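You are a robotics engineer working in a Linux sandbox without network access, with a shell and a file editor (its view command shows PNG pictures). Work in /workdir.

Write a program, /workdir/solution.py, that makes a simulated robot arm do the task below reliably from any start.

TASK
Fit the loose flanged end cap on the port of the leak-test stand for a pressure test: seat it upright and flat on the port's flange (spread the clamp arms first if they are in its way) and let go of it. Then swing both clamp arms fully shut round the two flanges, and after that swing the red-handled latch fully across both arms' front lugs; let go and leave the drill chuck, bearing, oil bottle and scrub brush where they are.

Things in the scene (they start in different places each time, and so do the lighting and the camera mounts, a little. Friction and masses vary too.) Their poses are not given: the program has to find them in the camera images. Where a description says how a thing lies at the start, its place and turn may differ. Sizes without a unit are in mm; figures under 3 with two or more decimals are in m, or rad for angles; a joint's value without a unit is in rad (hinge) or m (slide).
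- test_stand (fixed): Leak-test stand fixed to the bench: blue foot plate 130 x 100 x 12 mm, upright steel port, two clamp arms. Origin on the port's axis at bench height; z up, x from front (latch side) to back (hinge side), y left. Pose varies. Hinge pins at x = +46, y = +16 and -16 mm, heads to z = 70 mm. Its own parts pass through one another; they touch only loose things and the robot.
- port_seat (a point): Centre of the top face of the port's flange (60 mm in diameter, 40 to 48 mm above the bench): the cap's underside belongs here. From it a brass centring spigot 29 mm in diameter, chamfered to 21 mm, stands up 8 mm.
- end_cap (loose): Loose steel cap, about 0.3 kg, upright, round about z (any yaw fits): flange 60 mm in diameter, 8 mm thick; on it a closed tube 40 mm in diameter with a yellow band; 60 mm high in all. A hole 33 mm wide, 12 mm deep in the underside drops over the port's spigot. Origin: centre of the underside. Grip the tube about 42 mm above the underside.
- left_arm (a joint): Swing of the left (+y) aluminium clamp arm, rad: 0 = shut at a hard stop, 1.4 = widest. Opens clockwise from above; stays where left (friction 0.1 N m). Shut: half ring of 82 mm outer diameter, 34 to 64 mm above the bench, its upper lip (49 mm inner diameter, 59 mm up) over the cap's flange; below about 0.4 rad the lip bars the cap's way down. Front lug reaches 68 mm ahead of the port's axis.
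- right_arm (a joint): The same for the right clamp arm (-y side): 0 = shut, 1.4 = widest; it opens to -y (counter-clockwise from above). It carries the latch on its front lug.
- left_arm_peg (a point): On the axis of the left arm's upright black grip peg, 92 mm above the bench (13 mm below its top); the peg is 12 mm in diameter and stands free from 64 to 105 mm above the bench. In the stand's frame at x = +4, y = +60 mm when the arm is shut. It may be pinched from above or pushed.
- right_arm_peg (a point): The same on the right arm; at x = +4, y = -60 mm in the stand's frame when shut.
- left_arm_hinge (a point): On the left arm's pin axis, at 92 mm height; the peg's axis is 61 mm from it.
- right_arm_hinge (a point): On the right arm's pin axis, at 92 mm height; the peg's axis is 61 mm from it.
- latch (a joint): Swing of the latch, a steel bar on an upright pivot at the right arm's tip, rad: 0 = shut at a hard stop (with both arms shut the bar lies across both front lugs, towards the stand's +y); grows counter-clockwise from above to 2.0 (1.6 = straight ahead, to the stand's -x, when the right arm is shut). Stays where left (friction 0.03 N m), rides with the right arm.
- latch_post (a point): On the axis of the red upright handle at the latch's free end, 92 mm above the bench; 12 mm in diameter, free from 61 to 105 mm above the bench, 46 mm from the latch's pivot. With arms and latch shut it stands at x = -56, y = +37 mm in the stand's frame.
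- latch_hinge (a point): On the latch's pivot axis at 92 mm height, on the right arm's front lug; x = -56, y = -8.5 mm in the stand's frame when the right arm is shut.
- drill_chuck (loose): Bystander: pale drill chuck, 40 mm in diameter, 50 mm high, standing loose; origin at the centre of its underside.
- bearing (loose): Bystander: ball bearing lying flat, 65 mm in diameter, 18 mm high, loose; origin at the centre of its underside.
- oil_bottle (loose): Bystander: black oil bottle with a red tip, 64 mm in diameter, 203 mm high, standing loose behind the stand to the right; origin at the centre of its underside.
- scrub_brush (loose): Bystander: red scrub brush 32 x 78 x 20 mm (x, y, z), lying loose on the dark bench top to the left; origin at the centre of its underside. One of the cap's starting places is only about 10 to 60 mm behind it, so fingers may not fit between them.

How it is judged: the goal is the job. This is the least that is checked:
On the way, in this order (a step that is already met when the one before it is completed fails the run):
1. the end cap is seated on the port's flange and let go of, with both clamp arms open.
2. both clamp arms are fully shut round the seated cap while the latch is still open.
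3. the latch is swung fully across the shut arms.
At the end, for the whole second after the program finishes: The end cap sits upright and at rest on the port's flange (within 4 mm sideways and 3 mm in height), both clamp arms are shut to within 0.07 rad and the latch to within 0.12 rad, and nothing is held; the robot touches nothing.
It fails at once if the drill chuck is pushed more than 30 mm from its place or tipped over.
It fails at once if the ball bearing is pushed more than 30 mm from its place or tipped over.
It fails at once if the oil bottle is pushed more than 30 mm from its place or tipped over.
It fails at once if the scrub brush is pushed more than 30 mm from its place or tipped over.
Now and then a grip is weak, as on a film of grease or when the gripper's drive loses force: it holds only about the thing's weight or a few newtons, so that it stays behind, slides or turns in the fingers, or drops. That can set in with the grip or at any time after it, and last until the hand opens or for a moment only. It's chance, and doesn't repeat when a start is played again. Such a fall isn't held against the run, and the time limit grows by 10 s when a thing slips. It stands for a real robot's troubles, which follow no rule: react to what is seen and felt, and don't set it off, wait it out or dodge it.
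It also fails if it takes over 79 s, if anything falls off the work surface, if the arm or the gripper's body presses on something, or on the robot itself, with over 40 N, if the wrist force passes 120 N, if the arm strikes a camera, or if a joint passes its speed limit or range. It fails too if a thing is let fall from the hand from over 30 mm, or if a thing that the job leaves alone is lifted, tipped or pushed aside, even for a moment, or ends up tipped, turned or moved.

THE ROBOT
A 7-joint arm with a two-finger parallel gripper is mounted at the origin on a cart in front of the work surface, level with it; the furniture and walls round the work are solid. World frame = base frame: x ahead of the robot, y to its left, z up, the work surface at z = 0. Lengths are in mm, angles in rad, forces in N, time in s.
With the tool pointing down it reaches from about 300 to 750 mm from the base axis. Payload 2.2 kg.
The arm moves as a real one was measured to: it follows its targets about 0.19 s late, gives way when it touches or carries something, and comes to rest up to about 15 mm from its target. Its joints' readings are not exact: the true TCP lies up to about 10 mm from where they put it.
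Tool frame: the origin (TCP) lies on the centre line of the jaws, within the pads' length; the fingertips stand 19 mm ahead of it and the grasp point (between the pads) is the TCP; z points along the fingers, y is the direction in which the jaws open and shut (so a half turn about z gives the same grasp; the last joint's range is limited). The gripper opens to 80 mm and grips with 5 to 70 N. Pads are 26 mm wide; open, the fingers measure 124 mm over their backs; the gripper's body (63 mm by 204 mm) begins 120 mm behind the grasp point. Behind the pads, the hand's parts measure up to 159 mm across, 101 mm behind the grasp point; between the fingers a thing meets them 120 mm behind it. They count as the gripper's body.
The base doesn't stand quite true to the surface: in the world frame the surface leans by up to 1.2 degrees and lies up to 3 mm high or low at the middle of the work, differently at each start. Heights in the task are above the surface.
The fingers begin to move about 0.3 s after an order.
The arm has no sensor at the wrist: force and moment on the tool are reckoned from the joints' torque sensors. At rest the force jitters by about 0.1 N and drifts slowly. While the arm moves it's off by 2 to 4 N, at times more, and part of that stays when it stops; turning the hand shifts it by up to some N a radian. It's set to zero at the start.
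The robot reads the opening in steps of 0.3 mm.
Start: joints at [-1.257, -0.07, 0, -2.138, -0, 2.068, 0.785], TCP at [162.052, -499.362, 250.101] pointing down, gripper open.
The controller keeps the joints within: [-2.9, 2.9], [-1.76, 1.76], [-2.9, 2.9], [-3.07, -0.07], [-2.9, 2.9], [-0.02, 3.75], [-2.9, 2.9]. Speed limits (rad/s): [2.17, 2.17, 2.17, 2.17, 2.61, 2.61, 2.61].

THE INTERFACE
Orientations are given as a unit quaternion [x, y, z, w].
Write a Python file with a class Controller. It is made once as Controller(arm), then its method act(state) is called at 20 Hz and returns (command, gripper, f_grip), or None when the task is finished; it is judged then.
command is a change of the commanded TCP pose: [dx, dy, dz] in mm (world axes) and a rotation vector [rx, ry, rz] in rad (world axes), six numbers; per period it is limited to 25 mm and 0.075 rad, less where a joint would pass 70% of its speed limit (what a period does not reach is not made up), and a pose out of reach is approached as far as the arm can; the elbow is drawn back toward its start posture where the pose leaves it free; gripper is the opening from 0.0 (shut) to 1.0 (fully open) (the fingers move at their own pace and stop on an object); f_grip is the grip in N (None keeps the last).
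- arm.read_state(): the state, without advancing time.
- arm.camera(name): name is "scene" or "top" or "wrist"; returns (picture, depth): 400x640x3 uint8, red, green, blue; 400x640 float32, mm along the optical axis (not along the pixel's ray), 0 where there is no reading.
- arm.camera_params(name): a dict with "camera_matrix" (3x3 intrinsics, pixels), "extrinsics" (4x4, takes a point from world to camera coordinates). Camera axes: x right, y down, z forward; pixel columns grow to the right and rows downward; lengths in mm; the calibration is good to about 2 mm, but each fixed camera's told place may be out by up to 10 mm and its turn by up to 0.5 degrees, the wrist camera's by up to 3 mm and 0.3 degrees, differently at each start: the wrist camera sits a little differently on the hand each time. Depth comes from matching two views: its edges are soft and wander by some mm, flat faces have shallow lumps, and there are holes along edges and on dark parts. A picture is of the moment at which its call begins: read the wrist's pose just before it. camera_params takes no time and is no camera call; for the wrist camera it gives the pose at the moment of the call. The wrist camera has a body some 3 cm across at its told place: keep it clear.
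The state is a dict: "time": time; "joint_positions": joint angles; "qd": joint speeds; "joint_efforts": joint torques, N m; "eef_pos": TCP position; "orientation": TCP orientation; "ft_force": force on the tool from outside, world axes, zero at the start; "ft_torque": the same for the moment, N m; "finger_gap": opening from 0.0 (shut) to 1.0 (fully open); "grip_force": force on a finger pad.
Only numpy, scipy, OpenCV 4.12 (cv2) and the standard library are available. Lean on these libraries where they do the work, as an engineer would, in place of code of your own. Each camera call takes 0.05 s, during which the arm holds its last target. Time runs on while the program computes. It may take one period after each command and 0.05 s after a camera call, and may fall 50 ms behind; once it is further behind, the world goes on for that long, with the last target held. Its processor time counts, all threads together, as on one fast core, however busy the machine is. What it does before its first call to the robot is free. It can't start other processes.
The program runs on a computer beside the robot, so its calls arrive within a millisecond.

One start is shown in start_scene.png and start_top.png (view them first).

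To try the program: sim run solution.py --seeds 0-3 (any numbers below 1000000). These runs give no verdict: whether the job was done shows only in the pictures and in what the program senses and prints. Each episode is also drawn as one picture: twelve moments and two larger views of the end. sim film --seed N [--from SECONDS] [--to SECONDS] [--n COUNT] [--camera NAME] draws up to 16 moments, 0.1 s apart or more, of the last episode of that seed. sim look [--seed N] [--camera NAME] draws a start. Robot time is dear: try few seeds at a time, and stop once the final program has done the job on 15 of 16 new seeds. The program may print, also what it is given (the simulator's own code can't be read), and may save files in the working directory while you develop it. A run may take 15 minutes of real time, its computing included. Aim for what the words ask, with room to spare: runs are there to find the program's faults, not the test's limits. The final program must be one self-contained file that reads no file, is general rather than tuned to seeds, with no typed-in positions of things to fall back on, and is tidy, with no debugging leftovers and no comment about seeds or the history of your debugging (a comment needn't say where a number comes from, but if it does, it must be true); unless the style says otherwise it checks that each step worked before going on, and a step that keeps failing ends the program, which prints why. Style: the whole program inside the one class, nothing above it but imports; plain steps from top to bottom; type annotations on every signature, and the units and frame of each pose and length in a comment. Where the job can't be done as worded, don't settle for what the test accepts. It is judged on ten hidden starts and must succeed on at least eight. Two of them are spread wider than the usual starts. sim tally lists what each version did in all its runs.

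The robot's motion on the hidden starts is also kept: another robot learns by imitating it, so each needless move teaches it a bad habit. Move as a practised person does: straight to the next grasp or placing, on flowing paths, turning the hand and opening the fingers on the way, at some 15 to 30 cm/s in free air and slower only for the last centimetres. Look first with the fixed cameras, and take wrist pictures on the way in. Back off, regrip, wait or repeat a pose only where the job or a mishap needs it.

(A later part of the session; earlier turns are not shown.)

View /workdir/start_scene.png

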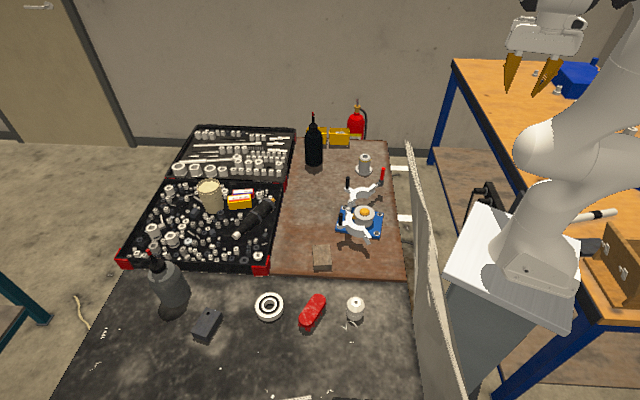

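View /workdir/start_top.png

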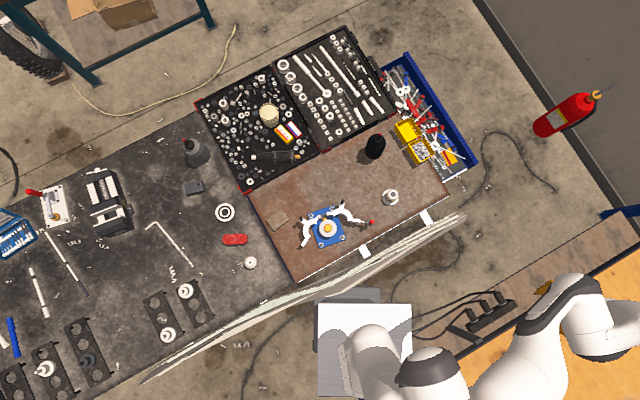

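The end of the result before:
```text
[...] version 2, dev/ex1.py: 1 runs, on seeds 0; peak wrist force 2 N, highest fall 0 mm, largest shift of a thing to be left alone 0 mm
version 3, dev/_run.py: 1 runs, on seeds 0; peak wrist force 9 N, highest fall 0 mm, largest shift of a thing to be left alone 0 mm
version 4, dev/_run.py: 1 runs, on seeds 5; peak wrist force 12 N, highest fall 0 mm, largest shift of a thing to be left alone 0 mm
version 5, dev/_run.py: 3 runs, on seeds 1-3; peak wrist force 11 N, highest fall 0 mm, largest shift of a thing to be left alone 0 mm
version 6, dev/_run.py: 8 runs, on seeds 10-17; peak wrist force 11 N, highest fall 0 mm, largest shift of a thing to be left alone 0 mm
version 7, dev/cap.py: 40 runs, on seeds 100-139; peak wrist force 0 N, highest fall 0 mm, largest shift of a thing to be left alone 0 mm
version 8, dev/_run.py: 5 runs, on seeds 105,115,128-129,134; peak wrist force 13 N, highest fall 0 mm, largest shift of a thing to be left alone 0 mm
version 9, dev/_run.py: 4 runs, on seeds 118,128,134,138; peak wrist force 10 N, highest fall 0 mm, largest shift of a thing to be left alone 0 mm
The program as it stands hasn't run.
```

```bash
cd /workdir && cat -n solution.py | sed -n 618,686p; cat -n solution.py | sed -n 897,960p; cat dev/show.py dev/ev.py dev/pics.py dev/off.py dev/many.py
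```

```text
   618	    def find_stand(self, view: SimpleNamespace) -> None:
   619	        """Finds the stand anywhere within reach by its blue plate; the arms tell its front from its back."""
   620	        blue = view.spots[view.plate & self.in_reach(view.spots)]
   621	        if len(blue) < 50:
   622	            raise RuntimeError("the stand's blue plate is not in sight")
   623	        labels = self.clusters(blue, 20)
   624	        blue = blue[labels == np.bincount(labels).argmax()]
   625	        centre, _, degrees = cv2.minAreaRect(np.c_[blue.real, blue.imag].astype(np.float32))
   626	        upper = view.spots[(abs(view.heights - 58) < 16) & (abs(view.spots - complex(*centre)) < 140)]
   627	        options = []
   628	        for yaw in np.radians(degrees) + np.pi / 2 * np.arange(4):
   629	            port = complex(*centre) - self.PLATE_CENTRE * np.exp(1j * yaw)
   630	            local = (upper - port) * np.exp(-1j * yaw)
   631	            score = sum(self.scan_arm(local, side)[1] for side in ("left", "right"))
   632	            options.append((score + np.sum(abs(local) < self.FLANGE_RADIUS), port, np.angle(np.exp(1j * yaw))))
   633	        _, self.port, self.stand_yaw = max(options, key=lambda option: option[0])
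   634	        if not self.look_at_stand(view):
   635	            raise RuntimeError("the stand's port and arms could not be made out")
   636	
   637	        # From afar the latch's thin handle has no sound depth, so it is looked for by its colour along its arc.
   638	        angles = np.linspace(0, 2, 81)
   639	        handles = np.array([self.at_height(np.r_[self.xy(self.peg("latch", a)), 0], 90) for a in angles])
   640	        pixels = np.c_[handles, np.ones(len(angles))] @ view.projection.T
   641	        redness = ndimage.map_coordinates(cv2.GaussianBlur(view.red_picture.astype(np.float32), (0, 0), 2),
   642	                                          (pixels[:, 1::-1] / pixels[:, 2:]).T, order=1)
   643	        self.angles["latch"] = angles[redness.argmax()]
   644	
   645	    def scan_arm(self, spots: np.ndarray, side: str) -> tuple[float, int]:
   646	        """The angle (rad) at which an arm covers most of the spots (stand frame), and how many that is."""
   647	        angles = np.linspace(0, 1.4, 29)
   648	        counts = np.sum(self.off_arm(spots[abs(spots) > self.FLANGE_RADIUS + 2], side, angles[:, None]) < 1.5, axis=1)
   649	        return angles[counts.argmax()], counts.max()
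   650	
   651	    def look_at_stand(self, view: SimpleNamespace) -> bool:
   652	        """Refits the stand's place, its arms and its latch to a view; what is out of sight stays as it was."""
   653	        radii = abs(view.spots - self.port)
   654	        plate = (radii < 130) & view.plate
   655	        lowest = np.where(radii < 55, self.SEAT_HEIGHT - 2 * view.blur, self.ARM_HEIGHT - view.thinning)
   656	        upper = (radii < 140) & (view.heights > lowest) & (view.heights < self.ARM_HEIGHT + 9)
   657	        if view.areas[upper].sum() < 1500 or view.areas[plate].sum() < 300:
   658	            return False
   659	        lean = self.spots(self.bench) * (view.heights - self.SEAT_HEIGHT)  # the stand leans with the bench
   660	        spots, areas, on_plate = (values[plate | upper] for values in (view.spots + lean, view.areas, plate))
   661	
   662	        def in_stand(fit: np.ndarray, chosen: np.ndarray) -> np.ndarray:
   663	            return (spots[chosen] - complex(fit[0], fit[1])) * np.exp(-1j * fit[2])
   664	
   665	        def outside(fit: np.ndarray, chosen: np.ndarray) -> np.ndarray:
   666	            local = in_stand(fit, chosen)
   667	            arms = np.minimum(self.off_arm(local, "left", fit[3]), self.off_arm(local, "right", fit[4]))
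   668	            return np.where(on_plate[chosen], self.off_box(local, self.PLATE_CENTRE, 65, 50),
   669	                            np.minimum(arms, abs(local) - self.FLANGE_RADIUS))
   670	
   671	        def refined(start: np.ndarray, chosen: np.ndarray, softness: float, inset: float) -> np.ndarray:
   672	            scale = np.array([1, 1, 0.01, 0.02, 0.02])  # mm, mm, rad, rad, rad
   673	
   674	            def misses(step: np.ndarray) -> np.ndarray:
   675	                trial = start + step * scale
   676	                past_stops = np.repeat(200 * np.minimum(trial[3:], 0), 20)
   677	                return np.r_[np.maximum(outside(trial, chosen) + inset, 0), 0.2 * step, past_stops]
   678	
   679	            return start + scale * least_squares(misses, np.zeros(5), loss="cauchy", f_scale=softness,
   680	                                                 max_nfev=10, ftol=1e-4).x
   681	
   682	        # Draw the outline round a sample of the points, then fit it closely to the points along its edges.
   683	        fit = np.r_[self.xy(self.port), self.stand_yaw, self.angles["left"], self.angles["right"]]
   684	        every = np.arange(len(spots))
   685	        stride = len(every) // 900 + 1
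   686	        sample = every[::stride]
   897	    def gap(self) -> float:
   898	        """Between the pads, mm."""
   899	        return self.state["finger_gap"] * self.FULL_GAP
   900	
   901	    def holding(self) -> bool:
   902	        """Whether the closing fingers are being kept apart by the cap's tube."""
   903	        return self.opening == 0 and abs(self.gap() - 2 * self.TUBE_RADIUS) < 7
   904	
   905	    def held_well(self) -> bool:
   906	        """Whether the cap sits straight in the fingers, and has not slid far down them."""
   907	        return self.held_axis[2] < -np.cos(0.12) and self.held[2] < self.GRIP_HEIGHT + 10
   908	
   909	    def bench_z(self, points: np.ndarray) -> Any:
   910	        """The bench's z (world, mm) under points or poses."""
   911	        return points[..., :2] @ self.bench[:2] + self.bench[2]
   912	
   913	    def at_height(self, pose: np.ndarray, height: float) -> np.ndarray:
   914	        """A pose or point (world) moved up or down to a height (mm) above the bench."""
   915	        return np.r_[pose[:2], self.bench_z(pose) + height, pose[3:]]
   916	
   917	    @staticmethod
   918	    def in_reach(spots: np.ndarray) -> np.ndarray:
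   919	        """Which spots (world) the downward hand can get to."""
   920	        return (abs(spots) > 270) & (abs(spots) < 800)
   921	
   922	    @staticmethod
   923	    def rotation(pose: np.ndarray) -> Rotation:
   924	        """The tool's axes in the world at a pose."""
   925	        return Rotation.from_rotvec([pose[4], pose[5], 0]) * Rotation.from_euler("xz", [np.pi, pose[3]])
   926	
   927	    @staticmethod
   928	    def spots(points: np.ndarray) -> Any:
   929	        return points[..., 0] + 1j * points[..., 1]
   930	
   931	    @staticmethod
   932	    def xy(spot: complex) -> np.ndarray:
   933	        return np.array([spot.real, spot.imag])
import sys,pickle,numpy as np
from scipy.spatial.transform import Rotation as R
np.set_printoptions(precision=1,suppress=True,linewidth=200,floatmode='fixed')
log,pics,ev=pickle.load(open(sys.argv[1],'rb'));a,b,k=float(sys.argv[2]),float(sys.argv[3]),int(sys.argv[4])
H=np.array([l[1] for l in log])
for i,(st,h,trim,op,w,*_) in enumerate(log):
    t=st['time']
    if a<=t<=b and i%k==0:
        due=np.array([np.interp(t-.1,H[:,0],H[:,j]) for j in (1,2,3)]);p=log[max(i-1,0)][0]
        v=np.linalg.norm(st['eef_pos']-p['eef_pos'])/max(t-p['time'],.01);M=R.from_quat(st['orientation']).as_matrix()
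        print('%5.2f'%t,st['eef_pos'],'v%3d'%v,'yaw%5.2f'%np.arctan2(M[1,0],M[0,0]),'err',st['eef_pos']-due,'trim',trim[:3],'F',st['ft_force'],'gap %.1f/%d %.0fN'%(st['finger_gap']*80,op,st['grip_force']),w)
import pickle,sys
for e in pickle.load(open(sys.argv[1],'rb'))[2]:
    if float(sys.argv[2])<=float(e.split()[0])<=float(sys.argv[3]): print(e)
import sys,pickle,numpy as np,cv2
log,pics,ev=pickle.load(open(sys.argv[1],'rb'));a=float(sys.argv[2]) if len(sys.argv)>2 else 0;b=float(sys.argv[3]) if len(sys.argv)>3 else 99
T=[]
for n,st,(im,dep),p in pics:
    if a<=st['time']<=b:
        I=cv2.resize(im[...,::-1],(480,300),interpolation=cv2.INTER_AREA);cv2.putText(I,'%.2f'%st['time'],(5,20),0,.7,(0,255,0),2);T.append(I)
T=T[:20]
while len(T)%4:T.append(T[0]*0)
cv2.imwrite('pics/w.png',np.vstack([np.hstack(T[i:i+4]) for i in range(0,len(T),4)]))
import sys,time,pickle,numpy as np,cv2,glob
sys.path.insert(0,'.')
from solution import Controller
np.set_printoptions(precision=2,suppress=True,linewidth=200)
class Fake:
    def __init__(s,d): s.d=d
    def read_state(s): return s.d['st']
    def camera(s,n): return s.d[n][0]
    def camera_params(s,n): return s.d[n][1]
def ang(c): return {k:round(float(v),3) for k,v in c.angles.items()}
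if __name__=='__main__':
  for i in range(8):
    f=Fake(pickle.load(open(f'data/s{i}.pkl','rb')));c=Controller(f);t=time.process_time();c.survey();t=time.process_time()-t
    m=c.misfit.copy();b=m.min();m[abs(c.mspots-c.spots(c.cap))<40]=99
    print(i,'%.2fs'%t,np.round(c.port,1),round(c.stand_yaw,3),ang(c),c.cap,'misfit %.1f next %.1f'%(b,m.min()),c.camera_error,len(c.clutter),c.choose_grasp()[3].round(2))
  log,pics=pickle.load(open('data/ex1.pkl','rb'))
  f=Fake(pickle.load(open(f'data/s0.pkl','rb')));c=Controller(f);c.survey()
  import copy
  p0=(c.port,c.stand_yaw,dict(c.angles),c.cap.copy())
  for n,st,im,p in pics:
    if n!='wrist': continue
    f.d={'st':st,'wrist':(im,p)}
    for off in (0,15+12j,-20j):
        c.port,c.stand_yaw,c.angles=p0[0]+off,p0[1],dict(p0[2])
        t0=time.process_time();v=c.view('wrist');t1=time.process_time();ok=c.look_at_stand(v);t2=time.process_time()
        g=p0[3]+[off.real,off.imag,0];g[2]=c.bench_z(g)
        r=c.measure_cap(v,g,c.cap_axis);t3=time.process_time()
        print(st['eef_pos'].round(),'%.3f %.3f %.3f'%(t1-t0,t2-t1,t3-t2),ok,np.round(c.port,1),round(c.stand_yaw,3),ang(c),round(c.bench_z(c.xy(c.port)),1),r)
from off import *
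seeds={l.split()[1]:l.split()[0] for l in open('data/seeds.txt') if len(l.split())==2};E=[];T=[]
for fn in sorted(glob.glob('data/t_*')):
    f=Fake(pickle.load(open(fn,'rb')));c=Controller(f);k=seeds.get(fn[7:-4])
    t1=time.process_time()
    try: c.survey();t1=time.process_time()-t1
    except RuntimeError as e: print(k,'FAIL',e);continue
    m=c.misfit.copy();b=m.min();m[abs(c.mspots-c.spots(c.cap))<40]=99;E.append(c.camera_error)
    g=c.choose_grasp();things=np.vstack([c.clutter,c.stand_points()])
    rooms=[];sts=[];keep=dict(c.angles);t0=time.process_time()
    for l in ('left','right','latch'):
        if l=='left' and c.angles[l]<.6: c.angles[l]=c.choose_spread(l);sts.append(c.angles[l])
        c.choose_stance(l,0);rooms.append(min(c.clearance(p,32*c.pinch,c.clutter) for p in c.swing_path(l,0)));c.angles[l]=0
        if c.pinch or c.skew or c.rise: sts.append((l,c.pinch,c.skew,c.rise))
    c.angles=keep;t0=time.process_time()-t0
    bot=c.clutter[(c.clutter[:,2]>100)&(abs(c.spots(c.clutter)-c.port)<300)&(abs(c.spots(c.clutter))>550)];d=abs(c.spots(bot)-c.peg('right',c.angles['right'])).min() if len(bot) else 0
    print(k,np.round(c.port),'%5.2f'%c.stand_yaw,np.array(list(c.angles.values())),c.cap.round()[:2],'misfit %.1f/%.1f'%(b,m.min(initial=99)),'grasp %.2f room %.0f'%(g[3],c.clearance(g,64,things)),'push room',np.round(rooms),'peg-bottle %.0f'%d,sts,'%.3f %.2f'%(t0,t1),"tips %d"%(c.clutter[:,2]==203).sum(),'seat room %.0f'%c.clearance(c.at_height(np.r_[c.xy(c.port),0,c.stand_yaw,0,0],90),60,c.clutter))
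    (im,_),p=f.d['top'];P=p['camera_matrix']@p['extrinsics'][:3];I=cv2.resize(im[110:310,190:450,::-1],None,fx=1.5,fy=1.5)
    for q in np.vstack([c.stand_points()[::2],np.r_[c.cap[:2],60]]):
        u=P@np.r_[q[:2],q[2]+c.bench_z(q),1];cv2.circle(I,(int((u[0]/u[2]-190)*1.5),int((u[1]/u[2]-110)*1.5)),1,(0,200,0),-1)
    cv2.putText(I,str(k),(5,20),0,.7,(0,255,0),2);T.append(I)
print(np.mean(E,0),np.min(E,0),np.max(E,0))
for n in (0,1): cv2.imwrite('pics/many%d.png'%n,np.vstack([np.hstack(T[i:i+5]) for i in range(20*n,20*n+20,5)]))
```

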